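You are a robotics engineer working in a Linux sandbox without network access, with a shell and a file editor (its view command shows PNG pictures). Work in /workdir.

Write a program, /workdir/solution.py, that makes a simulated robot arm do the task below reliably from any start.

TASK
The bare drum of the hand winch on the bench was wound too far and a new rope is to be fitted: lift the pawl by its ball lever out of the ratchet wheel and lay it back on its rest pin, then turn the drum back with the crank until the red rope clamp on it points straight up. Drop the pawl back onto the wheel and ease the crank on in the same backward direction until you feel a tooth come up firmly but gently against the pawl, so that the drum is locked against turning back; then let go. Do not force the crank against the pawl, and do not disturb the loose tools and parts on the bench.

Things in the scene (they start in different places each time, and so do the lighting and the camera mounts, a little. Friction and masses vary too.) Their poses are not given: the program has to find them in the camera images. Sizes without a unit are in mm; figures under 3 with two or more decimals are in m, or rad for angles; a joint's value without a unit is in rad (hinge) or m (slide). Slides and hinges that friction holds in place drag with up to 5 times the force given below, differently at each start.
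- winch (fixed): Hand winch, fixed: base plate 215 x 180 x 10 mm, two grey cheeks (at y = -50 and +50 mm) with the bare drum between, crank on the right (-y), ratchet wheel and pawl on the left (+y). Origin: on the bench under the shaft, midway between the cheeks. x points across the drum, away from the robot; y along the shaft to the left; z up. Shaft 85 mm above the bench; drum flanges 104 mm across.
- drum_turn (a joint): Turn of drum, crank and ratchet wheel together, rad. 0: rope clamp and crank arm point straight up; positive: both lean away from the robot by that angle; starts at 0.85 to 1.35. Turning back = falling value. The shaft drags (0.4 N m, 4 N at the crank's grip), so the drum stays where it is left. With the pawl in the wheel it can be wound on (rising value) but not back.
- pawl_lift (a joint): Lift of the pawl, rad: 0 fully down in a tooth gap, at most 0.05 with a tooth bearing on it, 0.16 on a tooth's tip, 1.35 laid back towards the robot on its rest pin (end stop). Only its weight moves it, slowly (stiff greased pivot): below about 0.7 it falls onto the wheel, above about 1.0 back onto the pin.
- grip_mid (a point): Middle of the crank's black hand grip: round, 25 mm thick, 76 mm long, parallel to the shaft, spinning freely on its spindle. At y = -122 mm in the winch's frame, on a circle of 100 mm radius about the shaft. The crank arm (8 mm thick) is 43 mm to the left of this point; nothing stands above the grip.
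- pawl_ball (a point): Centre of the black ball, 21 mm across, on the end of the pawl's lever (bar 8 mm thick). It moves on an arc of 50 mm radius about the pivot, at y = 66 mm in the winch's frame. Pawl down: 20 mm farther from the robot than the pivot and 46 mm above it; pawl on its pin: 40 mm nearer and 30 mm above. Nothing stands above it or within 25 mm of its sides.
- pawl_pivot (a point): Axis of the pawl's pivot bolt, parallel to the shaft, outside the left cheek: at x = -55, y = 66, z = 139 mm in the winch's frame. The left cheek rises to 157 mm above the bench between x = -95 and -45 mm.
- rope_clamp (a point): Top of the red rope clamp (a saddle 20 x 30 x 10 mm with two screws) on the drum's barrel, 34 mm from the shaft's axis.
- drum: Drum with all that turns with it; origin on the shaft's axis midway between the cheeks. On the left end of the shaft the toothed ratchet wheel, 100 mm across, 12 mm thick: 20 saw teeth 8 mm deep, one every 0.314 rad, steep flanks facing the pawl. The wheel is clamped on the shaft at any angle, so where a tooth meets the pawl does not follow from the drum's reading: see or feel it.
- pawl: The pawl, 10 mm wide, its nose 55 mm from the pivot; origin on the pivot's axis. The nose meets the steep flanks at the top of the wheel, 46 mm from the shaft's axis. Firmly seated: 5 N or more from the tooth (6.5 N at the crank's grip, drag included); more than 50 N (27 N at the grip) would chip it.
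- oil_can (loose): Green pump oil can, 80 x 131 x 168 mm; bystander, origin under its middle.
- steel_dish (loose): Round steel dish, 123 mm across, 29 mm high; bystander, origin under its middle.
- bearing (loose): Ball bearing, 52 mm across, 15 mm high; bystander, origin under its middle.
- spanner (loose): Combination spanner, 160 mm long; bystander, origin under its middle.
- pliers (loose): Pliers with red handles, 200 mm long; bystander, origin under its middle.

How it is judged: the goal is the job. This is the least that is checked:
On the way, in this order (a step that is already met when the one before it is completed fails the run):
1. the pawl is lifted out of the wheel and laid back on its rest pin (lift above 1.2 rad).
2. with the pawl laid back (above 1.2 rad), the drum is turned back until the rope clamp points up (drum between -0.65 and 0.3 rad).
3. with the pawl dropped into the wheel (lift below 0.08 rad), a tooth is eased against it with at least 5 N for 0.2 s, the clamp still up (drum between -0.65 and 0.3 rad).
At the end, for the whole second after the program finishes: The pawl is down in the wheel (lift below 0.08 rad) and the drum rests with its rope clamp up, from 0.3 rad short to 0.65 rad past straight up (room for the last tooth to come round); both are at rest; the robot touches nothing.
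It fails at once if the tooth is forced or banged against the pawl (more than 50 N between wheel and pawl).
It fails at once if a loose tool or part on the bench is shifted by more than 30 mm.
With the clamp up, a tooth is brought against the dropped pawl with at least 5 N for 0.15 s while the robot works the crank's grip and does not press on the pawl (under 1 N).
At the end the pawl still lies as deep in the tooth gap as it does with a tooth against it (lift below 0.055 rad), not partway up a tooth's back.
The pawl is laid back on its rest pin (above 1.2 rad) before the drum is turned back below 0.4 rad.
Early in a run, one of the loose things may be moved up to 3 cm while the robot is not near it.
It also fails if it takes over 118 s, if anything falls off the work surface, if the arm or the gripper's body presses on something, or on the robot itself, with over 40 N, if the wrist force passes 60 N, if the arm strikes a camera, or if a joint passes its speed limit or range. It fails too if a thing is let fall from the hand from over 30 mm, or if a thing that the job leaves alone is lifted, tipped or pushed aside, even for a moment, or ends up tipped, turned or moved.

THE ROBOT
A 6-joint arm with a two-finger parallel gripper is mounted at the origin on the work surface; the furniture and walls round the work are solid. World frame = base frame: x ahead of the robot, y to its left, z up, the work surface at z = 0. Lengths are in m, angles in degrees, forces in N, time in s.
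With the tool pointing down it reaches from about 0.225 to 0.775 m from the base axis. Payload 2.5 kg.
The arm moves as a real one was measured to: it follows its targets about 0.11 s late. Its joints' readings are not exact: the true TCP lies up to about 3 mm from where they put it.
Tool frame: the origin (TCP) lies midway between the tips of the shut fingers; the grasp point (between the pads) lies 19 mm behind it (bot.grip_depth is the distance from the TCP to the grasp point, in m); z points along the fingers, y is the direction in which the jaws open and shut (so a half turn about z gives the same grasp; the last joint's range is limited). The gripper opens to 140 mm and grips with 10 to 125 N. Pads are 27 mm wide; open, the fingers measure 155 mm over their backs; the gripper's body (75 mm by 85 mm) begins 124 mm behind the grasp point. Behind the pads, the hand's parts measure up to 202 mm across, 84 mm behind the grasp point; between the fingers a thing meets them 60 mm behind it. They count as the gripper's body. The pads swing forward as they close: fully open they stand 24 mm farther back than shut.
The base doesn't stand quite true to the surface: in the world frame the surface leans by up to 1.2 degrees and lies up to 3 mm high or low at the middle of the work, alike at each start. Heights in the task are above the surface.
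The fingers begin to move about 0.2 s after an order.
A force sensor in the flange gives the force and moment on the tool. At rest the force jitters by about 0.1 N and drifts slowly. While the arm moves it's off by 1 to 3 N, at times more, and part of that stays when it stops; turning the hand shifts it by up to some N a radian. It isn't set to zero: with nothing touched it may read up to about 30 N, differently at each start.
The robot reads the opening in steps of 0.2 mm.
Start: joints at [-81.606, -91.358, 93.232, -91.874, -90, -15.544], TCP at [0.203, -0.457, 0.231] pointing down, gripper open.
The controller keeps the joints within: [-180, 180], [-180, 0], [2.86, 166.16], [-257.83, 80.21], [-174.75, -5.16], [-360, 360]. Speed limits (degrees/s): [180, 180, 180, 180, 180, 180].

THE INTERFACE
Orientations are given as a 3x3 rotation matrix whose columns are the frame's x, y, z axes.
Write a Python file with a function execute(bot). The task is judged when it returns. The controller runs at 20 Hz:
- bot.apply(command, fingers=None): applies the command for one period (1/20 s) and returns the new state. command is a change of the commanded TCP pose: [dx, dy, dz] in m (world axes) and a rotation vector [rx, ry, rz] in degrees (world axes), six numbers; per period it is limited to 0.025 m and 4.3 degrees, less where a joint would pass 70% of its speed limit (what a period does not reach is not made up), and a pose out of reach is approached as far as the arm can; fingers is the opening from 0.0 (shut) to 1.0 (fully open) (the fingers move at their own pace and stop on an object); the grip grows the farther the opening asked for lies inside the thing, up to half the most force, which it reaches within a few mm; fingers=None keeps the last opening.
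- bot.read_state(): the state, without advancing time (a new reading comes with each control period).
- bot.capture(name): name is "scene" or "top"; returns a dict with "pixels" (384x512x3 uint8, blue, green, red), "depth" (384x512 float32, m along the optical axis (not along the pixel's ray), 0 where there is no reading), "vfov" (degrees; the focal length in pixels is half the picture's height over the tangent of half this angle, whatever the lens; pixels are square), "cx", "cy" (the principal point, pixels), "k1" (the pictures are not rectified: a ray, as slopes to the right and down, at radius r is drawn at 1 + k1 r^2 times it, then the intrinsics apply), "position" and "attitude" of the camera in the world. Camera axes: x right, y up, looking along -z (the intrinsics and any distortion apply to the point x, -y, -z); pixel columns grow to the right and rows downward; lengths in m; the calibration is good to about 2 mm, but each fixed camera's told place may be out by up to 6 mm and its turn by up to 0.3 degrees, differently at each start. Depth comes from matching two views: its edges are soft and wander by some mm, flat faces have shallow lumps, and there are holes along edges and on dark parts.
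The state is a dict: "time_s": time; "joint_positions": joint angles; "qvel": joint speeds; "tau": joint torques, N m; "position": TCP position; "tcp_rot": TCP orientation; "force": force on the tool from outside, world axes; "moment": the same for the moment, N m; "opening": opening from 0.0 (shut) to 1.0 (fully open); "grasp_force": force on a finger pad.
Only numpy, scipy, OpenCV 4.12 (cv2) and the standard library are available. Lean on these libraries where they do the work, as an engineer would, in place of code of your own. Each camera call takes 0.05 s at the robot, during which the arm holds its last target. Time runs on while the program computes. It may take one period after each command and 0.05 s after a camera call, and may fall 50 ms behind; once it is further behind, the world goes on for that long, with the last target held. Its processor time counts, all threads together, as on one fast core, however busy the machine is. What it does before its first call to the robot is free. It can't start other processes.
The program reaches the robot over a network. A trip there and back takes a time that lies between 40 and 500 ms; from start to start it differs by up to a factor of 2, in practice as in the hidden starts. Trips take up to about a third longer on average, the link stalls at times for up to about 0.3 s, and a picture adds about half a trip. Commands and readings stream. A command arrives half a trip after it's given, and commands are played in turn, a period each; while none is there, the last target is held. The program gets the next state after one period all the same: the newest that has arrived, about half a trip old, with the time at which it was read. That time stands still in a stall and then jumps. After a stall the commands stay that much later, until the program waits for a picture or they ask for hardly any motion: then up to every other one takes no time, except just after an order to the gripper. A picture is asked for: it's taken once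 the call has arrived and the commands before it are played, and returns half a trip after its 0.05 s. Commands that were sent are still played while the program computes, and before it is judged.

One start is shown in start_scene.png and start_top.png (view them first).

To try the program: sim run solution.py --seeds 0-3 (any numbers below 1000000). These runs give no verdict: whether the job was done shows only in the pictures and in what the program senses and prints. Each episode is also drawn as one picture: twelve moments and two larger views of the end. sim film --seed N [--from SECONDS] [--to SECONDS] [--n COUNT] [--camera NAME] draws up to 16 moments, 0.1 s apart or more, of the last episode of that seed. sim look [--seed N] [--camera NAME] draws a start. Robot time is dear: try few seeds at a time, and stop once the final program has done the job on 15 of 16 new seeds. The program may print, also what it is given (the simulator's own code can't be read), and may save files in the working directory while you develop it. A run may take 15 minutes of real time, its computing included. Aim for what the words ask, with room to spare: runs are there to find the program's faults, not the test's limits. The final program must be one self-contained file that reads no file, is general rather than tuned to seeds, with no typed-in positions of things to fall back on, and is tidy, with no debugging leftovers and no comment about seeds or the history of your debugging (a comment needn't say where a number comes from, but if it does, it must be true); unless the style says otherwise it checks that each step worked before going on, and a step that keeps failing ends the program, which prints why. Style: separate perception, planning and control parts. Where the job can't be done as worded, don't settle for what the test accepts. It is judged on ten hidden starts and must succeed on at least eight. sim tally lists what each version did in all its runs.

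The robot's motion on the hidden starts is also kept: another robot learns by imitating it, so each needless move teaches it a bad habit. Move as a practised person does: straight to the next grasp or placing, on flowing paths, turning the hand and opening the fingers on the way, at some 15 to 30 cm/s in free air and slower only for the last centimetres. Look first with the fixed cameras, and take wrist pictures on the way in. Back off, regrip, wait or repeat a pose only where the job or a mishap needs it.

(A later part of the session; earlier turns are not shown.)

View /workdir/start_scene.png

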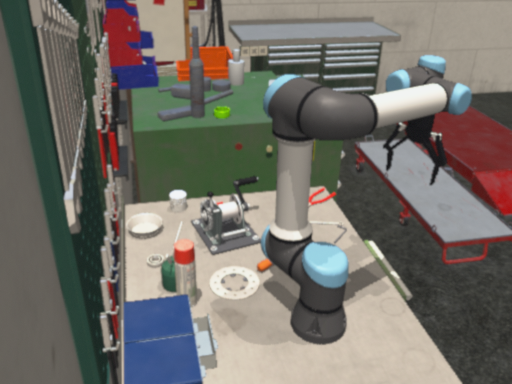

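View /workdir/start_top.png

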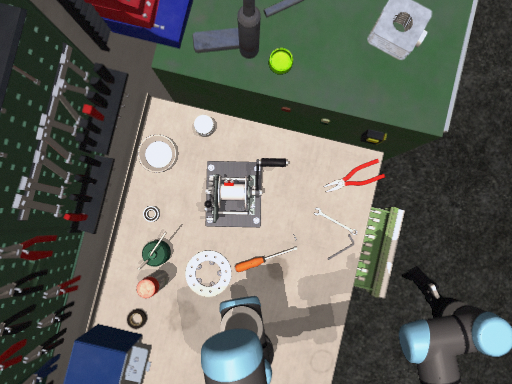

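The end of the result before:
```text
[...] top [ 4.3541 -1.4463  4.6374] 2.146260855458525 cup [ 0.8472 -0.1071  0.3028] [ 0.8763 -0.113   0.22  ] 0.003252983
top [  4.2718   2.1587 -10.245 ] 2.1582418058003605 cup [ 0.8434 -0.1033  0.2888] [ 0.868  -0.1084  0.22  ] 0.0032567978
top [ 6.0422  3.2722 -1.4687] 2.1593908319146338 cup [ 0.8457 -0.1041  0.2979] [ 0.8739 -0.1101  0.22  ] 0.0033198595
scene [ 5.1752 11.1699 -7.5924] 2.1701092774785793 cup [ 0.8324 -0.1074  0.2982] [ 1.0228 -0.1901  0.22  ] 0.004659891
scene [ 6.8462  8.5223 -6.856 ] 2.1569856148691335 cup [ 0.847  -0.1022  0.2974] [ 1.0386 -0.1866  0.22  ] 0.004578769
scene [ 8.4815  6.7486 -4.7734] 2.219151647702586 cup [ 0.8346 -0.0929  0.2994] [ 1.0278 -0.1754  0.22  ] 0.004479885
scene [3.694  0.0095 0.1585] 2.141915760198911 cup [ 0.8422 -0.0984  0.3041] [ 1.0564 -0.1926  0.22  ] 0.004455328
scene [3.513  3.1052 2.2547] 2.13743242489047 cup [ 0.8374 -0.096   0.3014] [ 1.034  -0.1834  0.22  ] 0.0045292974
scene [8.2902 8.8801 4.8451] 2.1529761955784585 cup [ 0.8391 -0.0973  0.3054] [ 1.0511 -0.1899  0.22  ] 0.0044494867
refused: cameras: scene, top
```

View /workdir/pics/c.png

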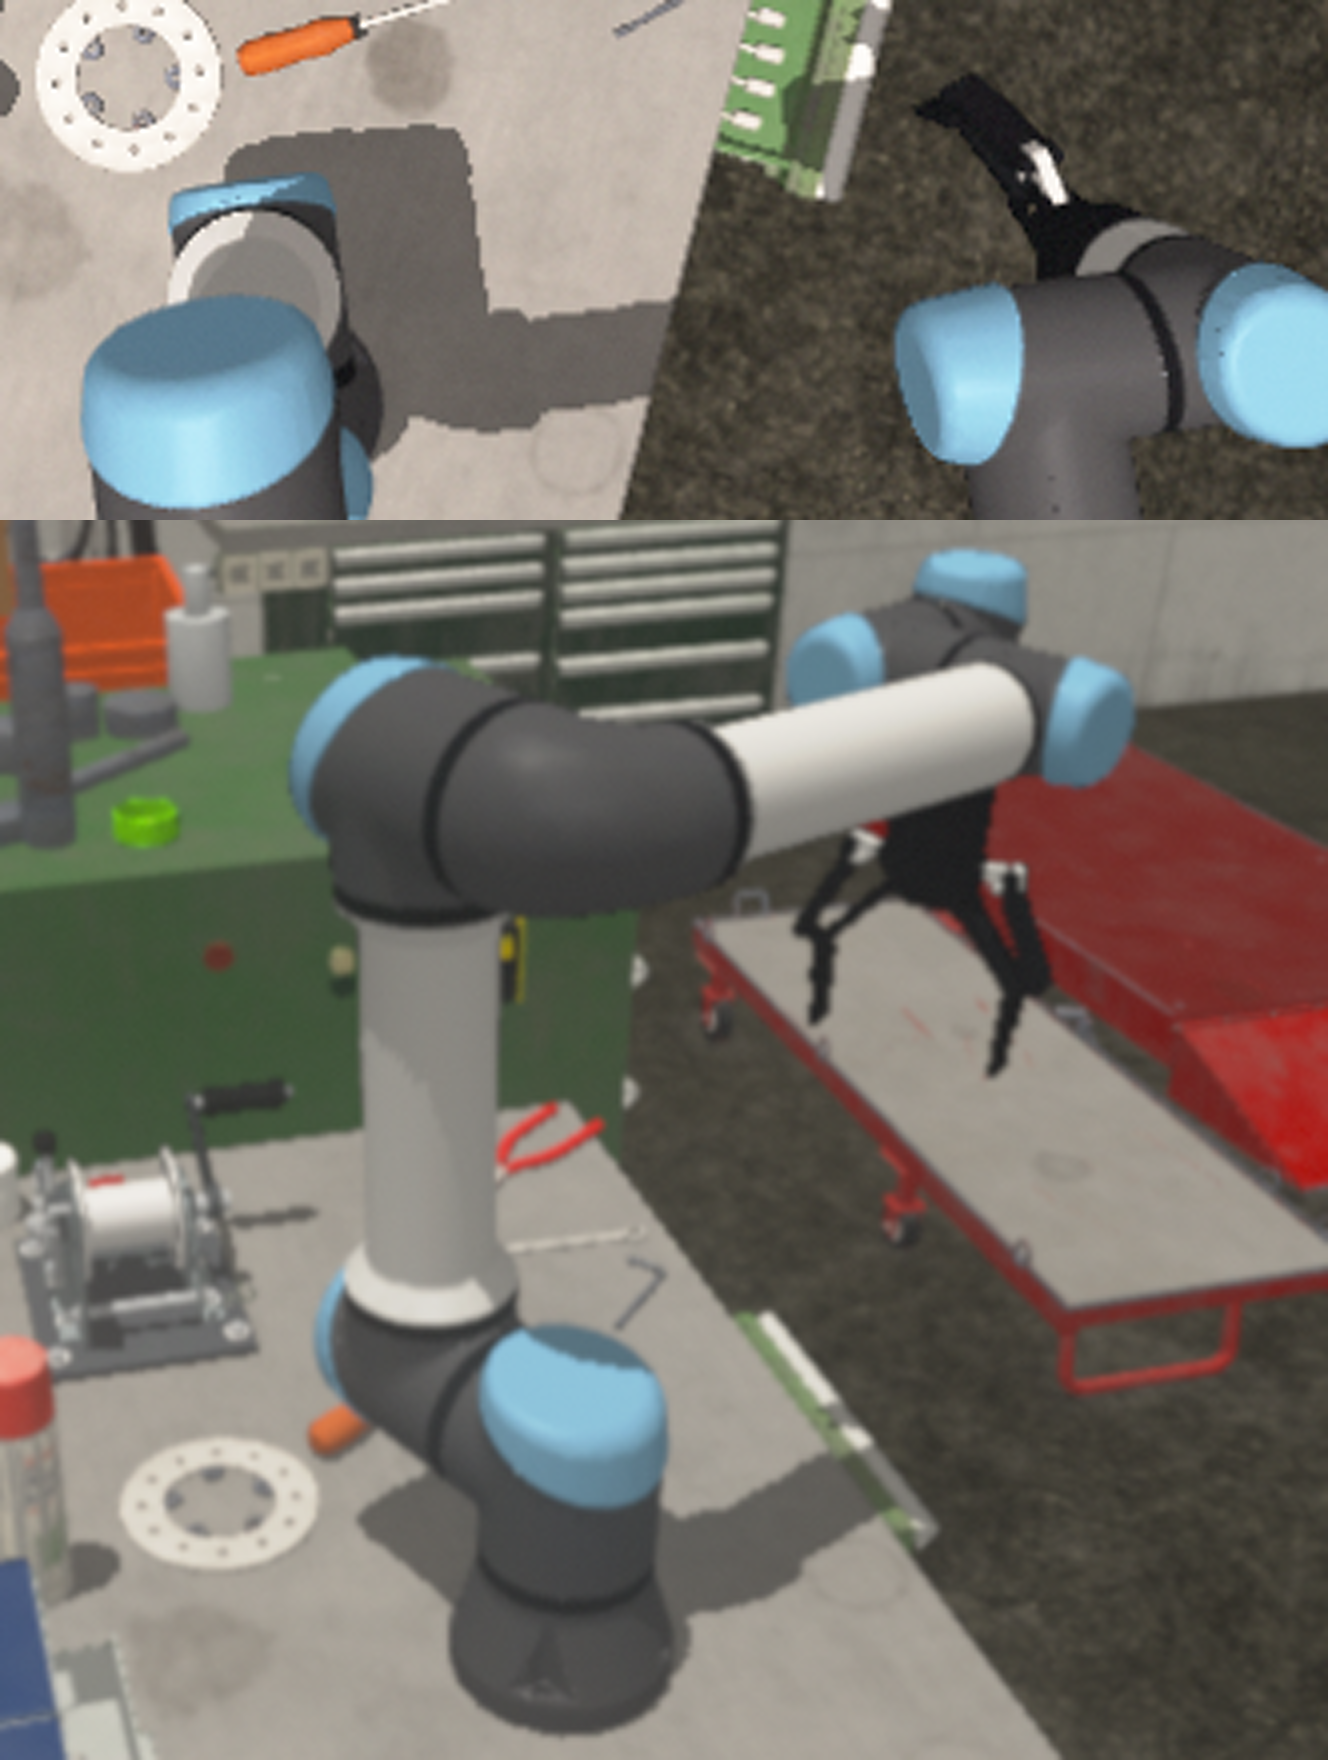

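```bash
cd /workdir; cat > a.py <<'E'
from common import *
D=[pickle.load(open(f'data/s{i}.pkl','rb')) for i in range(6)]
def blob(c,m,near):
    n,l,st,ce=cv2.connectedComponentsWithStats(m.astype('u1')); uv=c.proj(near)[0]
    dd=np.linalg.norm(ce-uv,axis=1); dd[0]=1e9; dd[st[:,4]<20]=1e9; i=dd.argmin()
    cs,_=cv2.findContours((l==i).astype('u1'),0,1); M=cv2.moments(cs[0]); 
    r=c.rays([M['m10']/M['m00'],M['m01']/M['m00']])[0]; P=c.cloud()
    return np.r_[(c.p+r*(near[2]-c.p[2])/r[2])[:2],np.median(P[(l==i)&(c.depth>0)][:,2])]*1000
R=[]
for d in D:
    c=Cam(d['top'][0]); h=cv2.cvtColor(c.img,cv2.COLOR_BGR2HSV)
    blue=cv2.inRange(h,(90,50,70),(108,170,255)); g=cv2.inRange(h,(33,190,60),(50,255,255)); o=cv2.inRange(h,(5,140,120),(18,255,255))
    R.append(np.r_[blob(c,blue,[.18,.035,.62]),blob(c,blue,[.185,-.315,.6]),blob(c,blue,[.19,.03,.2]),blob(c,g,[.845,-.1,.3]),blob(c,o,[.27,0,.015])])
R=np.array(R); np.set_printoptions(precision=1); print(R.mean(0)); print(R-R.mean(0))
E
python3 a.py
```

```text
[ 181.4   35.5  628.5  191.1 -313.5  600.9  197.3   27.2  208.2  845.6 -102.8  298.9  282.6   -1.9   22.2]
[[  2.5   0.5   3.3   2.4  -0.7   2.4   3.6  -0.5   3.3   4.7  -1.2   2.3   3.6  -0.5   1.7]
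 [ -3.3   4.2   1.1  -2.1   4.8  -1.2  -2.9   6.2  -1.5  -4.2   6.1  -0.1  -3.6   6.6  -1.5]
 [  1.5  -0.3   3.9   2.8  -1.6   3.6   3.5  -0.    4.8   6.5   0.4   4.9   5.    0.2   3.2]
 [ -1.   -4.9   5.    0.5  -7.    6.   -0.1  -7.8   3.4   1.6  -4.4   3.9   0.   -7.2   7.1]
 [  0.9   0.8 -10.5  -3.6   3.1  -7.9  -3.8   2.  -10.7  -6.7   0.4 -10.1  -4.7   1.1  -8.3]
 [ -0.6  -0.4  -2.8  -0.    1.4  -2.9  -0.2   0.    0.8  -1.9  -1.3  -1.   -0.4  -0.3  -2.1]]
```

```bash
cd /workdir; cat > cap.py <<'E'
import pickle
def execute(bot):
    d={'state':bot.read_state()}
    for n in ('top','scene'): d[n]=[bot.capture(n)]
    tag='%.6f'%d['top'][0]['position'][0]
    print('TAG',tag)
    pickle.dump(d,open('data/cap_%s.pkl'%tag,'wb'))
E
sim run cap.py --seeds 6-19 | awk '/^seed/{s=$2; sub(":","",s)} /TAG/{print "mv data/cap_"$2".pkl data/s"s".pkl"}' | sh; ls data
cat > v.py <<'E'
from common import *
D=[pickle.load(open(f'data/s{i}.pkl','rb')) for i in range(20)]
o=[]
for d in D:
    c=Cam(d['top'][0]);P=c.cloud()
    m=(c.depth>0)&(P[...,2]>.09)&(P[...,2]<.2)&(P[...,0]>.35)&(P[...,0]<.66)&(abs(P[...,1]-.03)<.18)
    v,u=np.nonzero(m); u=int(np.median(u))+12; v=int(np.median(v))
    o.append(cv2.resize(c.img[v-48:v+48,u-55:u+55],None,fx=3.5,fy=3.5,interpolation=cv2.INTER_CUBIC))
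cv2.imwrite('pics/c.png',np.vstack([np.hstack(o[j:j+5]) for j in range(0,20,5)]))
E
python3 v.py; ls pics
```

View /workdir/pics/c.png

```text
s0.pkl
s1.pkl
s10.pkl
s11.pkl
s12.pkl
s13.pkl
s14.pkl
s15.pkl
s16.pkl
s17.pkl
s18.pkl
s19.pkl
s2.pkl
s3.pkl
s4.pkl
s5.pkl
s6.pkl
s7.pkl
s8.pkl
s9.pkl
c.png
scenes.png
tops.png
```

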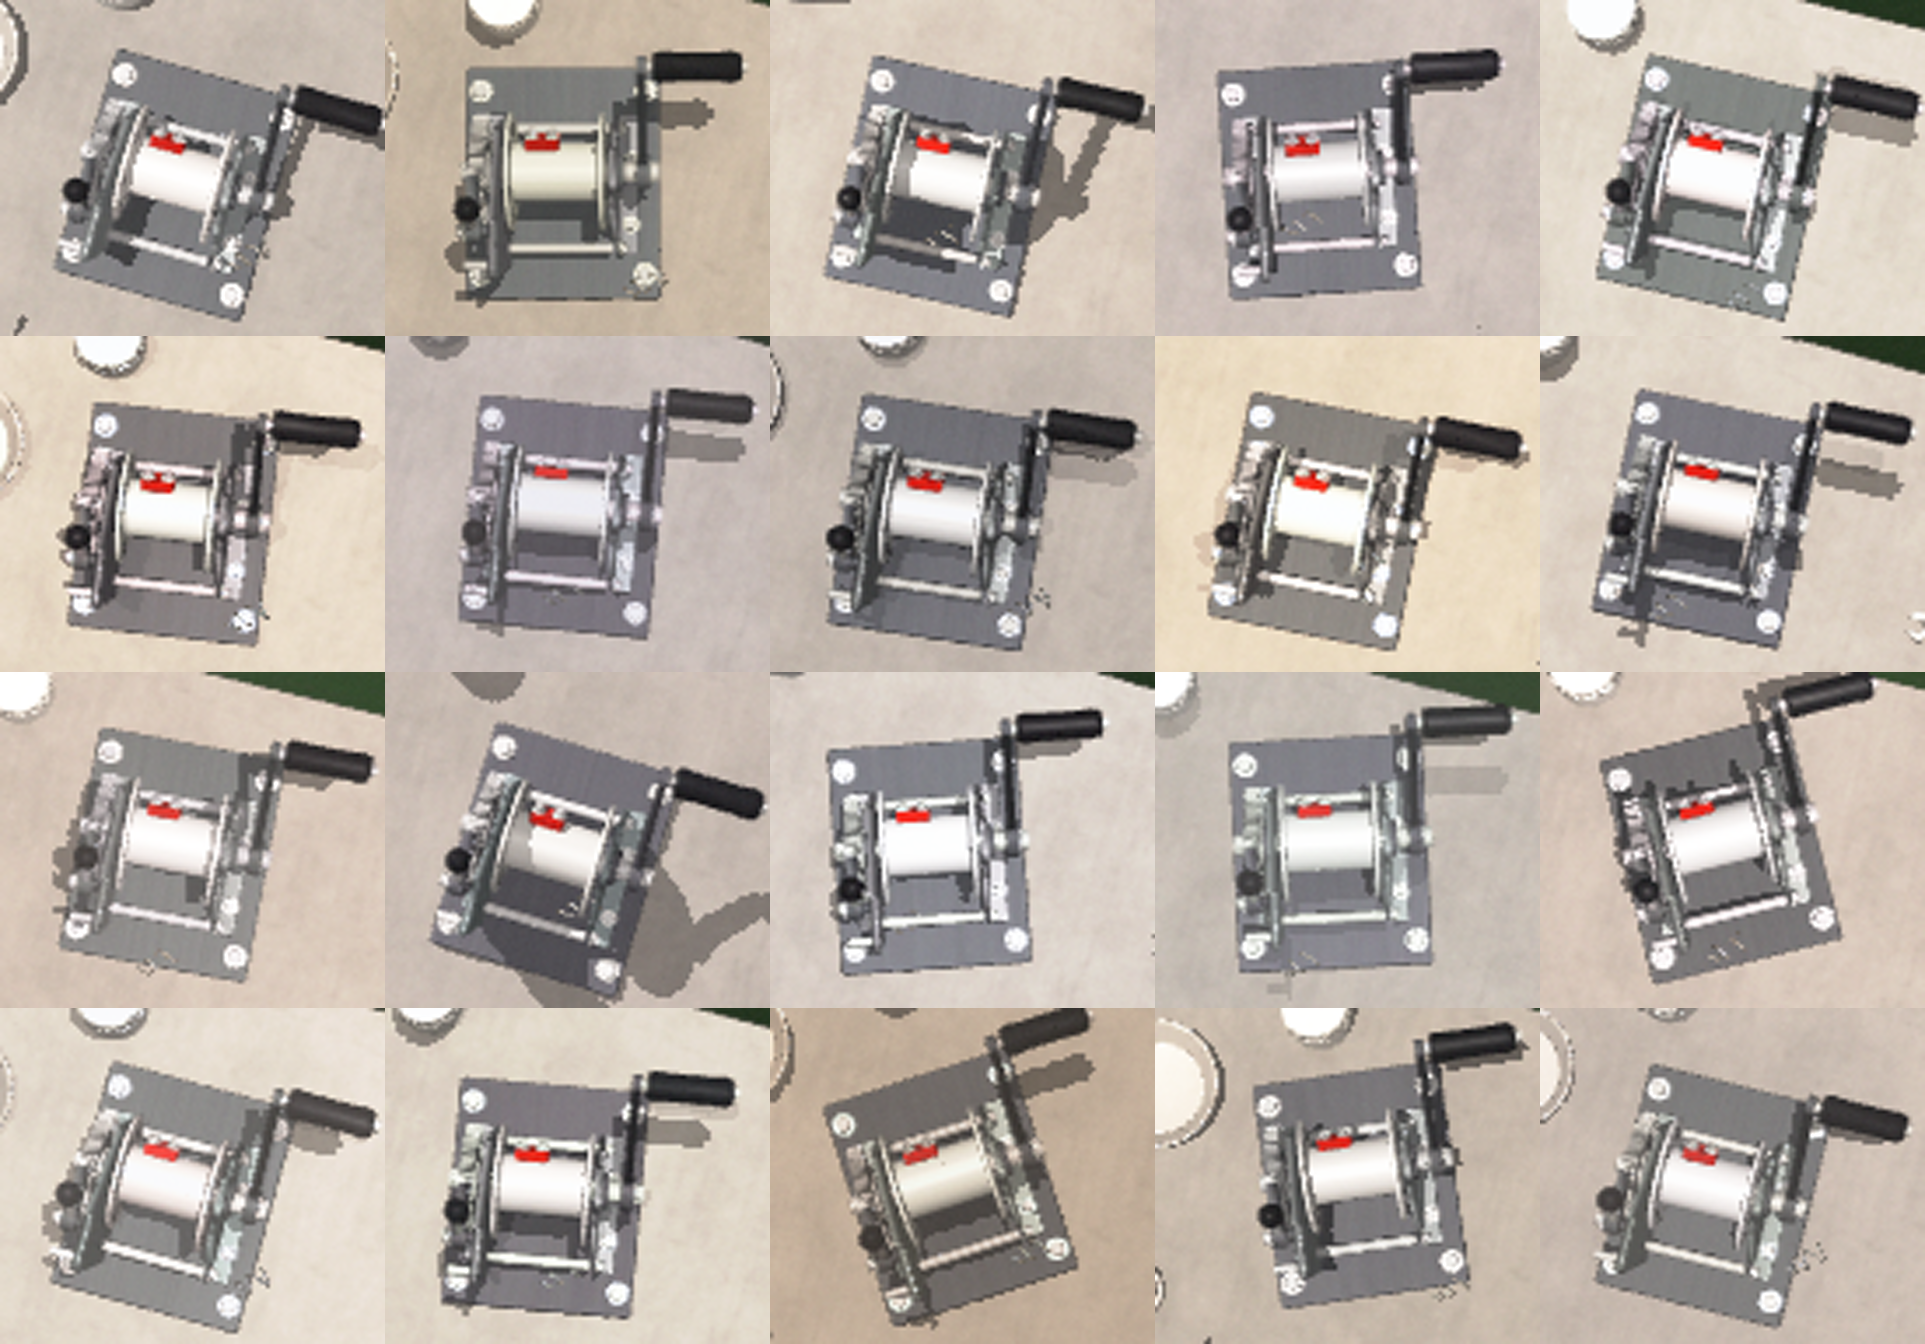

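```bash
cd /workdir; cat > a.py <<'E'
from common import *
from scipy import ndimage as ni, optimize as op
D=[pickle.load(open(f'data/s{i}.pkl','rb')) for i in range(20)]
def blob(c,m,near):
    n,l,st,ce=cv2.connectedComponentsWithStats(m.astype('u1')); uv=c.proj(near)[0]
    dd=np.linalg.norm(ce-uv,axis=1); dd[0]=1e9; dd[st[:,4]<20]=1e9; i=dd.argmin()
    cs,_=cv2.findContours((l==i).astype('u1'),0,1); M=cv2.moments(cs[0]); 
    r=c.rays([M['m10']/M['m00'],M['m01']/M['m00']])[0]
    return np.r_[(c.p+r*(near[2]-c.p[2])/r[2])[:2]*1000,M['m00']]
def W(p,L):
    c,s=np.cos(p[2]),np.sin(p[2]); return L@np.array([[c,s,0],[-s,c,0],[0,0,1]])+[p[0],p[1],0]
def rect(e):
    t=np.linspace(-.95,.95,30); a,b=.1075,.09
    return np.vstack([np.c_[t*a,0*t+s*(b+e),0*t+.01] for s in(1,-1)]+[np.c_[0*t+s*(a+e),t*b,0*t+.01] for s in(1,-1)])
R=[];out=[]
for d in D:
    c=Cam(d['top'][0]); P=c.cloud(); h=cv2.cvtColor(c.img,cv2.COLOR_BGR2HSV)
    m=(c.depth>0)&(abs(P[...,2])<.03)&(P[...,0]>.1)&(P[...,0]<.7)&(abs(P[...,1])<.3)
    Q=P[m]; k=np.ones(len(Q),bool); A=np.c_[Q[:,0]-.5,Q[:,1],np.ones(len(Q))]
    for t in (.01,.006,.005,.005,.005): w=np.linalg.lstsq(A[k],Q[k,2],rcond=None)[0]; r=Q[:,2]-A@w; k=abs(r)<t
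    c.p[2]-=w[2]; P=c.cloud()
    blue=cv2.inRange(h,(90,50,70),(108,170,255)); g=cv2.inRange(h,(33,190,60),(50,255,255)); o=cv2.inRange(h,(5,140,120),(18,255,255))
    R.append(np.r_[w*1000,blob(c,blue,[.185,-.315,.6]),blob(c,blue,[.19,.03,.208]),blob(c,g,[.845,-.1,.3])[:2],blob(c,o,[.27,0,.02])[:2]])
    red=((h[...,0]<6)|(h[...,0]>172))&(h[...,1]>150)&(abs(P[...,2]-.1)<.03)&(abs(P[...,1])<.25)&(abs(P[...,0]-.5)<.2)
    q=np.median(P[red],0); G=cv2.GaussianBlur(cv2.cvtColor(c.img,6).astype('f4'),(0,0),.6)
    S=lambda X: ni.map_coordinates(G,c.proj(X).T[::-1],order=1)
    ro,ri=rect(.003),rect(-.003)
    f=lambda p:-(S(W(p,ro))-S(W(p,ri))).mean()
    best=min(([*(W([q[0],q[1],y],np.array([-.035+a,-.012+b,0]))[:2]),y] for y in np.arange(-.5,.5,.05) for a in np.arange(-.015,.016,.005) for b in np.arange(-.01,.011,.005)),key=f)
    p=op.minimize(f,best,method='Nelder-Mead',options=dict(initial_simplex=best+np.r_[np.zeros((1,3)),np.diag([.002,.002,.02])])).x
    print(p,f(p)); out.append((c,p,P))
R=np.array(R); np.set_printoptions(precision=1); print(R.mean(0)); print(R-R.mean(0))
pickle.dump(out,open('data/fit.pkl','wb'))
X,Y=np.meshgrid(np.arange(.14,-.14,-.0004),np.arange(.12,-.18,-.0004),indexing='ij')
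ims=[]
for z in (.012,.085,.135,.185):
    L=np.c_[X.ravel(),Y.ravel(),0*X.ravel()+z]
    im=np.mean([cv2.remap(c.img,c.proj(W(p,L)).reshape(*X.shape,2).astype('f4'),None,2) for c,p,P in out],0).astype('u1')
    im[::50,::3]=(0,255,0); im[::3,::50]=(0,255,0); im[350]=(255,0,0); im[:,300]=(255,0,0); ims.append(im)
cv2.imwrite('pics/c.png',np.vstack([np.hstack(ims[:2]),np.hstack(ims[2:])]))
E
python3 a.py
```

View /workdir/pics/c.png

```text
[ 0.5417  0.0722 -0.2674] -35.23833
[ 0.5616  0.0886 -0.0217] -36.867455
[ 0.5295  0.0031 -0.2409] -48.276382
[ 0.5121 -0.0116  0.0583] -53.25756
[ 0.5675  0.0342 -0.2502] -56.993813
[ 0.562   0.0735 -0.1291] -53.561016
[ 0.5442  0.0059 -0.0714] -44.83225
[ 0.5523  0.0861 -0.1591] -45.050037
[ 0.5119  0.044  -0.2178] -58.73754
[ 0.5633 -0.026  -0.1919] -66.327385
[ 0.574  -0.0068 -0.2065] -38.64718
[ 0.5065  0.0289 -0.2773] -36.17645
[ 0.5351 -0.004   0.0989] -58.191772
[ 0.5777 -0.0208  0.0384] -43.05787
[0.5627 0.017  0.2243] -59.497547
[ 0.5535  0.0782 -0.2692] -45.799072
[ 0.5426  0.016  -0.0867] -62.639927
[0.526  0.083  0.2969] -44.303688
[0.5756 0.0975 0.1388] -41.58987
[ 0.5394  0.0975 -0.2607] -36.443733
[   7.2    2.4   -1.   190.8 -314.  1025.   198.4   26.8  209.1  846.2 -101.9  283.    -1.7]
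[[  -1.7   -1.4    3.     3.3    0.5   91.5    4.3   -0.3   36.4    3.3   -1.9    3.8   -0.7]
 [  -0.6    2.7    1.8   -1.5    5.6   16.    -2.4    6.3   14.9   -5.2    5.3   -3.5    6.3]
 [   0.7    1.2    5.1    4.2    0.3  -20.     4.4   -0.1   -5.6    4.2   -0.2    5.3   -0.1]
 [  -2.9   -3.8    5.6    2.1   -4.9   -3.5    1.1   -7.8   19.9   -0.7   -5.     0.5   -7.5]
 [  -3.1   -0.4   -9.4   -6.3   -0.    61.5   -5.4    2.5   37.9   -3.6   -1.3   -5.7    0.9]
 [  -1.4    0.8   -0.6   -0.1    1.4 -152.    -0.3    0.2  -12.6   -1.9   -2.4   -0.6   -0.6]
 [   3.    -3.1    1.     0.2   -4.9  -35.    -0.3   -5.1  -13.6    1.7   -2.5    0.4   -5. ]
 [   4.4    1.8   -1.4    0.9   -2.7   23.     2.2   -2.    36.9    2.6   -0.8    2.3   -1.8]
 [  -1.7    0.1    4.5    0.7   -0.7 -140.5   -0.8   -1.9  -19.1   -1.4   -3.6   -0.6   -3.4]
 [   1.6   -2.2    2.1    6.2    2.1   -3.5    7.     0.9  -10.6    6.3    0.2    7.5    0.9]
 [   0.     3.1   -2.3   -0.1   -1.   -50.5    0.2    1.5  -26.1    0.7   -0.4   -0.1    1.9]
 [  -3.6   -1.     2.1   -5.4   -1.9  116.5   -7.4   -1.6   18.9   -8.5   -1.4   -7.6   -3.1]
 [   3.9    1.8    3.    -0.8    4.   -41.     0.7    3.8    4.9   -1.8    1.7    0.9    3.4]
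 [   4.1   -0.3    3.6    3.     1.2   41.     4.5    0.8   14.4    3.1    0.2    4.6    0.8]
 [  -2.4   -1.4    0.4   -1.2    3.    75.    -2.2    3.    11.9   -1.     6.1   -2.3    3.9]
 [  -1.8    2.3    0.5    0.4   -0.6   72.    -1.    -0.5  -21.6    0.     1.6   -1.7    1.2]
 [   0.4   -6.1    1.3   -3.8   -5.   -19.5   -3.6   -6.5   -3.6   -3.    -5.3   -3.1   -6.9]
 [  -0.7    0.8   -4.1   -5.8    0.4   34.    -5.4    1.7  -39.6   -4.2    0.6   -5.8    1.5]
 [   1.3    4.2  -13.9    0.1   -0.3  -24.5    0.7    3.   -18.1    5.8    2.9    1.9    3.8]
 [   0.5    1.    -2.3    4.     3.8  -40.5    3.7    1.9  -25.6    3.8    6.4    3.7    4.6]]
```

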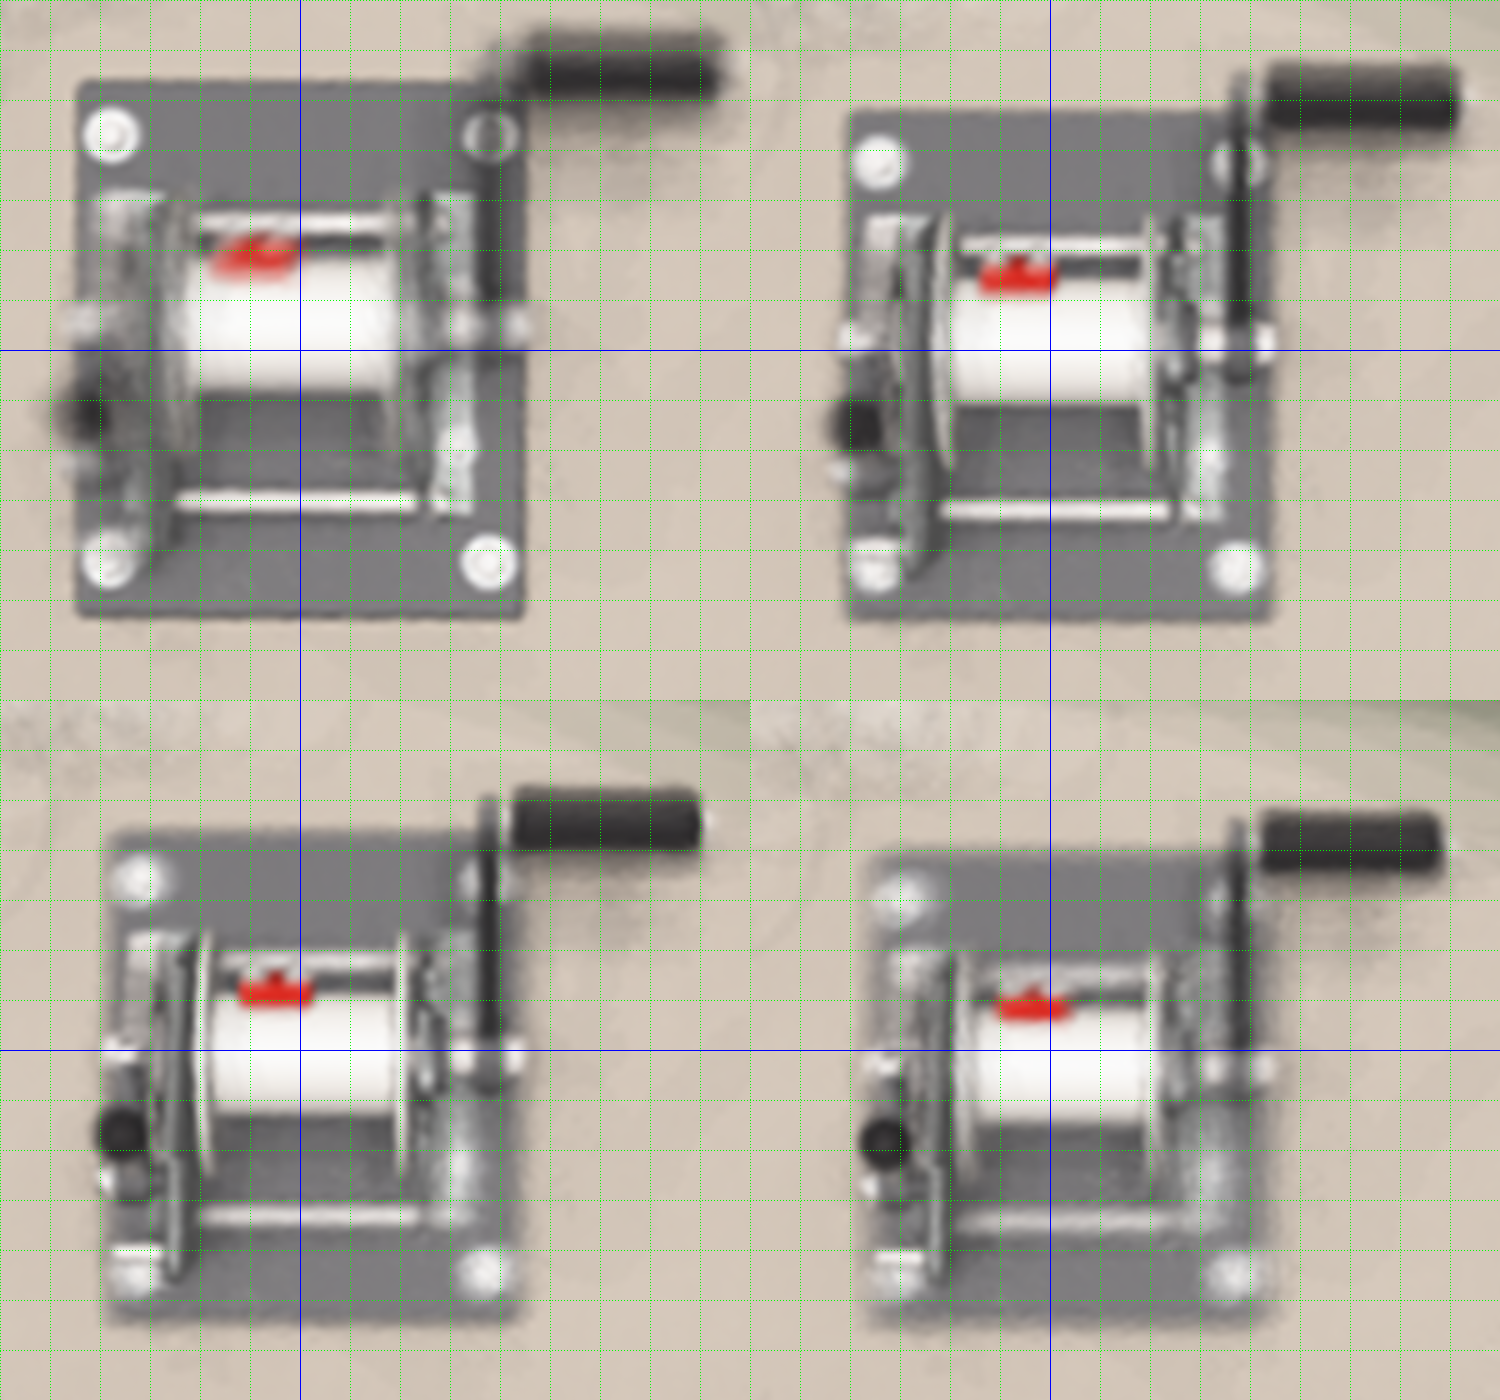

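```bash
cd /workdir; python3 -c "
from common import *
T=fk([-81.606, -91.358, 93.232, -91.874, -90, -15.544])
print(np.linalg.inv(T[1])@[.1984,.0268,.208,1], np.linalg.inv(T[4])@[.1908,-.314,.6,1]); print(np.linalg.inv(T[2])@[.1984,.0268,.208,1])"
cat > solution.py <<'E'
"""Turn a hand winch back until its rope clamp is up, and lock it on its pawl.

Perception finds the winch in the top camera, planning lays out hand paths in
the winch's frame, control plays them and works the crank by feel.
Units are m, rad, N and s.
"""
from dataclasses import dataclass

import cv2
import numpy as np
from scipy import interpolate, ndimage, optimize
from scipy.spatial.transform import Rotation

PERIOD = 0.05
FULL_OPENING = 0.140
UP = np.array([0.0, 0.0, 1.0])


class StepFailed(Exception):
    """A step of the job did not work; the message says why."""


# ------------------------------------------------------------------ the winch

PLATE_HALF = np.array([0.1075, 0.090])
PLATE_TOP = 0.010
BOLTS = np.array([[0.085, 0.076, 0.012], [-0.085, 0.076, 0.012], [-0.085, -0.076, 0.012]])
CLAMP_AT_START = np.array([0.028, 0.010, 0.105])
CRANK_CENTRE = np.array([0.0, -0.122, 0.085])
CRANK_RADIUS = 0.100
GRIP_RADIUS = 0.0125
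PAWL_PIVOT = np.array([-0.055, 0.066, 0.139])
LEVER_RADIUS = 0.050
LEVER_LEAN = np.arctan2(0.020, 0.046)
BALL_RADIUS = 0.0105
LIFT_ON_PIN = 1.35
TOOTH_PITCH = 0.314


def radial(angle):
    """Unit vector in the winch's frame, leaning from upright away from the robot."""
    return np.array([np.sin(angle), 0.0, np.cos(angle)])


def backward(angle):
    """Direction in which a point at radial(angle) moves as the angle falls."""
    return radial(angle - np.pi / 2)


def grip_point(turn):
    return CRANK_CENTRE + CRANK_RADIUS * radial(turn)


def ball_point(lift):
    return PAWL_PIVOT + LEVER_RADIUS * radial(LEVER_LEAN - lift)


@dataclass
class WinchFrame:
    """Place of the winch on the bench."""
    x: float
    y: float
    yaw: float

    def __post_init__(self):
        self.origin = np.array([self.x, self.y, 0.0])
        self.axes = cv2.Rodrigues(self.yaw * UP)[0]

    def to_world(self, points):
        return points @ self.axes.T + self.origin

    def from_world(self, points):
        return (points - self.origin) @ self.axes


# ----------------------------------------------------------------- perception

# Denavit-Hartenberg rows (d, a, alpha) of the arm's first four links.
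ARM_LINKS = [(0.1625, 0.0, np.pi / 2), (0.0, -0.425, 0.0), (0.0, -0.3922, 0.0),
             (0.1333, 0.0, np.pi / 2)]
# The blue shoulder and wrist caps of the parked arm as they show from above:
# (link, middle of the visible patch in that link's frame, weight).
ARM_CAPS = [(1, (CAPA), 2.0), (3, (CAPB), 1.0)]
WORK_MIDDLE = np.array([0.5, 0.0])
WORK_RADIUS = 0.33


class View:
    """One picture with its camera model."""

    def __init__(self, shot, correction=(0.0, 0.0, 0.0)):
        self.depth = shot["depth"]
        self.hsv = cv2.cvtColor(shot["pixels"], cv2.COLOR_BGR2HSV)
        grey = cv2.cvtColor(shot["pixels"], cv2.COLOR_BGR2GRAY).astype(np.float32)
        self.grey = cv2.GaussianBlur(grey, (0, 0), 0.6)
        focal = self.depth.shape[0] / 2 / np.tan(np.radians(shot["vfov"]) / 2)
        self.matrix = np.array([[focal, 0, shot["cx"]], [0, focal, shot["cy"]], [0, 0, 1]])
        self.k1 = shot["k1"]
        self.axes = np.asarray(shot["attitude"]) @ np.diag([1.0, -1.0, -1.0])
        self.told_position = np.asarray(shot["position"], float)
        self.correction = np.array(correction, float)

    @property
    def position(self):
        return self.told_position + self.correction

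    def rays(self, pixels):
        slopes = cv2.undistortPoints(np.asarray(pixels, float).reshape(-1, 1, 2), self.matrix,
                                     np.array([self.k1, 0.0, 0.0, 0.0]))[:, 0]
        return np.c_[slopes, np.ones(len(slopes))] @ self.axes.T

    def project(self, points):
        local = (points - self.position) @ self.axes
        slopes = local[..., :2] / local[..., 2:]
        slopes = slopes * (1 + self.k1 * (slopes ** 2).sum(-1, keepdims=True))
        return slopes * self.matrix[0, 0] + self.matrix[:2, 2]

    def points(self, mask):
        """World points of the masked pixels that have a depth."""
        rows, columns = np.nonzero(mask & (self.depth > 0))
        if len(rows) == 0:
            return np.empty((0, 3))
        return self.position + self.rays(np.c_[columns, rows]) * self.depth[rows, columns, None]

    def brightness(self, points):
        pixels = np.moveaxis(self.project(points), -1, 0)
        return ndimage.map_coordinates(self.grey, pixels[::-1], order=1, mode="nearest")

    def surface_behind(self, points):
        """Measured world points on the lines of sight through the given ones."""
        mask = np.zeros(self.depth.shape, np.uint8)
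        cv2.fillConvexPoly(mask, cv2.convexHull(np.rint(self.project(points)).astype(np.int32)), 1)
        return self.points(mask > 0)


def in_work_area(points):
    return np.linalg.norm(points[..., :2] - WORK_MIDDLE, axis=-1) < WORK_RADIUS


def ring(radius, count=12):
    angles = np.linspace(0, 2 * np.pi, count, endpoint=False)
    return radius * np.c_[np.cos(angles), np.sin(angles), np.zeros(count)]


def bench_height(view):
    """Height at which the camera sees the bench in the middle of the work area."""
    sparse = np.zeros(view.depth.shape, bool)
    sparse[::4, ::4] = True
    points = view.points(sparse)
    points = points[in_work_area(points) & (np.abs(points[:, 2]) < 0.03)]
    if len(points) < 200:
        raise StepFailed("the bench is not in view")
    design = np.c_[points[:, :2] - WORK_MIDDLE, np.ones(len(points))]
    fit = optimize.least_squares(lambda plane: design @ plane - points[:, 2],
                                 [0.0, 0.0, np.median(points[:, 2])], loss="cauchy", f_scale=0.003)
    return fit.x[2]


def link_frames(joints):
    frame, frames = np.diag([-1.0, -1.0, 1.0, 1.0]), []
    for angle, (d, a, alpha) in zip(np.radians(joints), ARM_LINKS):
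        step = np.eye(4)
        step[:3, :3] = Rotation.from_euler("ZX", [angle, alpha]).as_matrix()
        step[:3, 3] = a * np.cos(angle), a * np.sin(angle), d
        frame = frame @ step
        frames.append(frame)
    return frames


def register_to_robot(view, joints):
    """Correct the camera's told place: its height by the bench, the rest by the arm's caps."""
    view.correction[2] -= bench_height(view)
    blue = cv2.inRange(view.hsv, (90, 50, 70), (108, 170, 255))
    contours, _ = cv2.findContours(blue, cv2.RETR_EXTERNAL, cv2.CHAIN_APPROX_NONE)
    patches = [(m["m10"] / m["m00"], m["m01"] / m["m00"])
               for m in map(cv2.moments, contours) if m["m00"] > 120]
    frames, shifts, weights = link_frames(joints), [], []
    for link, place, weight in ARM_CAPS:
        cap = (frames[link] @ [*place, 1.0])[:3]
        for patch in patches:
            ray = view.rays(patch)[0]
            shift = cap - view.position - ray * (cap[2] - view.position[2]) / ray[2]
            if np.linalg.norm(shift) < 0.018:
                shifts.append(shift)
                weights.append(weight)
    if not shifts:
        raise StepFailed("the arm's caps are not in view, so the camera can't be registered")
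    view.correction += np.average(shifts, axis=0, weights=weights)


def find_clamp(view):
    """World position of the red patch at the height of the drum's barrel."""
    red = (cv2.inRange(view.hsv, (0, 140, 60), (6, 255, 255))
           | cv2.inRange(view.hsv, (172, 140, 60), (180, 255, 255)))
    points = view.points(red > 0)
    points = points[in_work_area(points) & (np.abs(points[:, 2] - CLAMP_AT_START[2]) < 0.035)]
    if len(points) < 5:
        raise StepFailed("the red rope clamp is not in view")
    neighbours = np.linalg.norm(points[:, None] - points, axis=-1) < 0.025
    return np.median(points[neighbours[neighbours.sum(1).argmax()]], axis=0)


def plate_outline(margin):
    along = np.linspace(-0.95, 0.95, 24)[:, None]
    sides = [along * PLATE_HALF * axis + sign * (PLATE_HALF + margin) * axis[::-1]
             for axis in np.eye(2) for sign in (1, -1)]
    return np.c_[np.vstack(sides), np.full(4 * len(along), PLATE_TOP)]


def find_winch(view):
    """Fit the dark base plate and its bright bolts, searching round the rope clamp."""
    light = np.vstack([plate_outline(0.003), *(bolt + ring(0.008) for bolt in BOLTS)])
    dark = np.vstack([plate_outline(-0.003), *(bolt + ring(0.013) for bolt in BOLTS)])

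    def contrast(place, shift=0.0):
        frame = WinchFrame(*place)
        step = (view.brightness(frame.to_world(light + shift))
                - view.brightness(frame.to_world(dark + shift)))
        return step.mean(-1)

    clamp = find_clamp(view)
    steps = np.linspace(-0.008, 0.008, 5)
    shifts = np.array([[x, y, 0.0] for x in steps for y in steps]) - CLAMP_AT_START * [1, 1, 0]
    yaws = np.arange(-0.7, 0.71, 0.05)
    scores = np.array([contrast((*clamp[:2], yaw), shifts[:, None]) for yaw in yaws])
    i, j = np.unravel_index(scores.argmax(), scores.shape)
    guess = np.r_[WinchFrame(*clamp[:2], yaws[i]).to_world(shifts[j])[:2], yaws[i]]
    simplex = guess + np.vstack([np.zeros(3), np.diag([0.002, 0.002, 0.02])])
    fit = optimize.minimize(lambda place: -contrast(place), guess, method="Nelder-Mead",
                            options={"initial_simplex": simplex, "xatol": 2e-4, "fatol": 0.05})
    if -fit.fun < 20:
        raise StepFailed("no base plate found round the rope clamp")
    return WinchFrame(*fit.x)


def find_turn(view, winch):
    """Drum angle at the start, from the place and the height of the crank's black grip."""
    length = np.outer(np.linspace(-0.028, 0.028, 15), [0.0, 1.0, 0.0])

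    def flanks(offset):
        return np.vstack([length + [offset, 0, 0], length - [offset, 0, 0]])

    turns = np.arange(0.7, 1.5, 0.005)
    middles = np.array([grip_point(turn) for turn in turns])
    inside, outside = (view.brightness(winch.to_world(middles[:, None] + flanks(offset)))
                       for offset in (GRIP_RADIUS - 0.003, GRIP_RADIUS + 0.003))
    scores = np.log((outside + 10) / (inside + 10)).mean(1)
    if scores.max() < 0.2:
        raise StepFailed("the crank's grip is not in view")
    seen = middles[scores.argmax()]
    misfit = ((middles[:, 0] - seen[0]) / 0.001) ** 2
    ridge = view.surface_behind(winch.to_world(seen + flanks(0.003) + GRIP_RADIUS * UP))
    ridge = ridge[ridge[:, 2] > CRANK_CENTRE[2]]
    if len(ridge) >= 10:
        misfit += ((middles[:, 2] + GRIP_RADIUS - np.median(ridge[:, 2])) / 0.003) ** 2
    return turns[misfit.argmin()]


def find_lift(view, winch):
    """Lift of the pawl, from where on its arc the black ball shows."""
    lifts = np.arange(-0.1, LIFT_ON_PIN + 0.15, 0.01)
    centres = np.array([ball_point(lift) for lift in lifts])[:, None]
    inside = view.brightness(winch.to_world(centres + np.vstack([ring(0.004, 6), ring(0.008)])))
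    outside = view.brightness(winch.to_world(centres + ring(BALL_RADIUS + 0.003, 16)))
    scores = np.log(outside + 10).mean(1) - np.log(np.percentile(inside, 80, axis=1) + 10)
    if scores.max() < 0.1:
        raise StepFailed("the pawl's ball is not in view")
    return lifts[scores.argmax()]
E
python3 - <<'E'
from common import *
T=fk([-81.606, -91.358, 93.232, -91.874, -90, -15.544])
f=lambda v:', '.join('%.4f'%x for x in v[:3])
s=open('solution.py').read().replace('CAPA',f(np.linalg.inv(T[2])@[.1984,.0268,.208,1])).replace('CAPB',f(np.linalg.inv(T[4])@[.1908,-.314,.6,1]))
open('solution.py','w').write(s)
E
cat > t.py <<'E'
import pickle,time,numpy as np,sys
src=open('solution.py').read().replace("    return turns[misfit","    print('  x-only %.3f z-only %.3f dz %.1f n %d sc %.2f'%(turns[scores.argmax()],np.arccos((np.median(ridge[:,2])-.0975)/.1),1000*(np.median(ridge[:,2])-.0125-seen[2]),len(ridge),scores.max()),end='')\n    return turns[misfit").replace("    return lifts[","    print(' ball %.2f other %.2f'%(scores.max(),scores[abs(lifts-lifts[scores.argmax()])>.3].max()),end='')\n    return lifts[").replace("    return WinchFrame(*fit","    print('%.0f'%-fit.fun,end='')\n    return WinchFrame(*fit")
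exec(src)
if len(sys.argv)==1:
  for i in range(20):
    d=pickle.load(open(f'data/s{i}.pkl','rb')); t=time.process_time()
    v=View(d['top'][0]); register_to_robot(v,d['state']['joint_positions']); w=find_winch(v); th=find_turn(v,w); l=find_lift(v,w)
    print(' |',i,np.round(v.correction*1000,1),np.round([w.x,w.y,w.yaw,th,l],3),'%.2f'%(time.process_time()-t))
E
python3 t.py
```

```text
[-0.0024  0.0455  0.2002  1.    ] [-0.0254  0.0096 -0.0434  1.    ]
[ 0.3796 -0.0035  0.2002  1.    ]
44  x-only 1.100 z-only 1.065 dz 3.1 n 75 sc 0.97 ball 0.72 other 0.01 | 0 [-4.   0.1 -2.4] [ 0.538  0.072 -0.273  1.09   0.09 ] 0.03
41  x-only 1.050 z-only 1.021 dz 2.5 n 60 sc 1.16 ball 0.64 other 0.08 | 1 [ 2. -6. -1.] [ 0.564  0.083 -0.02   1.045  0.06 ] 0.03
54  x-only 1.220 z-only 1.196 dz 2.2 n 69 sc 1.11 ball 0.61 other 0.19 | 2 [-4.3  0.  -4.3] [ 0.526  0.004 -0.244  1.21   0.13 ] 0.03
58  x-only 0.930 z-only 0.925 dz 0.4 n 76 sc 0.91 ball 0.70 other 0.07 | 3 [-1.5  6.9 -4.8] [ 0.511 -0.005  0.055  0.93   0.09 ] 0.03
59  x-only 1.325 z-only 1.210 dz 11.0 n 74 sc 1.05 ball 0.62 other -0.04 | 4 [ 5.6 -1.6 10. ] [ 0.574  0.033 -0.255  1.26   0.06 ] 0.03
54  x-only 0.920 z-only 0.931 dz -0.9 n 71 sc 1.07 ball 0.83 other -0.08 | 5 [ 0.2 -0.6  1.5] [ 0.562  0.073 -0.13   0.92   0.06 ] 0.03
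49  x-only 1.400 z-only 1.352 dz 4.7 n 70 sc 0.49 ball 0.46 other 0.12 | 6 [ 0.1  5.  -0.4] [ 0.545  0.011 -0.073  1.365  0.03 ] 0.03
50  x-only 1.055 z-only 1.036 dz 1.7 n 74 sc 1.03 ball 0.75 other -0.03 | 7 [-1.8  2.2  2. ] [ 0.55   0.089 -0.161  1.05   0.08 ] 0.03
62  x-only 1.030 z-only 1.041 dz -0.9 n 73 sc 1.09 ball 0.58 other 0.00 | 8 [ 0.2  1.5 -3.8] [ 0.512  0.046 -0.223  1.035  0.04 ] 0.03
66  x-only 1.380 z-only 1.269 dz 10.7 n 67 sc 0.98 ball 0.73 other 0.13 | 9 [-6.7 -1.3 -1.1] [ 0.557 -0.028 -0.192  1.31   0.09 ] 0.03
44  x-only 1.195 z-only 1.149 dz 4.3 n 66 sc 0.93 ball 0.41 other 0.09 | 10 [-0.1 -0.7  3.2] [ 0.574 -0.008 -0.212  1.175 -0.02 ] 0.02
44  x-only 0.985 z-only 0.978 dz 0.5 n 76 sc 1.15 ball 0.68 other 0.03 | 11 [ 6.7  1.7 -1.5] [ 0.514  0.031 -0.281  0.985 -0.02 ] 0.03
59  x-only 1.395 z-only 1.282 dz 11.0 n 65 sc 1.11 ball 0.88 other 0.07 | 12 [-0.2 -3.8 -2.1] [ 0.535 -0.009  0.094  1.32   0.09 ] 0.03
48  x-only 1.385 z-only 1.241 dz 13.9 n 65 sc 0.71 ball 0.52 other 0.07 | 13 [-4.1 -1.  -2.9] [ 0.574 -0.022  0.03   1.295  0.1  ] 0.03
63  x-only 1.385 z-only 1.196 dz 18.1 n 71 sc 0.85 ball 0.57 other 0.14 | 14 [ 1.8 -3.   0.2] [0.565 0.014 0.22  1.275 0.07 ] 0.03
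48  x-only 1.275 z-only 1.167 dz 10.2 n 72 sc 0.70 ball 0.47 other 0.02 | 15 [0.5 0.6 0.4] [ 0.554  0.079 -0.273  1.225 -0.   ] 0.03
64  x-only 1.395 z-only 1.178 dz 20.8 n 69 sc 1.13 ball 0.73 other 0.27 | 16 [ 3.7  6.  -0.6] [ 0.547  0.022 -0.092  1.27  -0.01 ] 0.03
50  x-only 1.310 z-only 1.160 dz 14.1 n 73 sc 0.85 ball 0.47 other 0.09 | 17 [ 5.5 -1.3  5. ] [0.532 0.082 0.294 1.235 0.04 ] 0.03
48  x-only 1.350 z-only 1.183 dz 15.9 n 62 sc 0.82 ball 0.71 other -0.10 | 18 [-0.6 -1.9 14.6] [0.575 0.096 0.132 1.26  0.11 ] 0.03
44  x-only 1.060 z-only 1.063 dz -0.3 n 69 sc 0.81 ball 0.44 other 0.00 | 19 [-3.8 -2.5  3. ] [ 0.536  0.095 -0.264  1.06   0.03 ] 0.03
```

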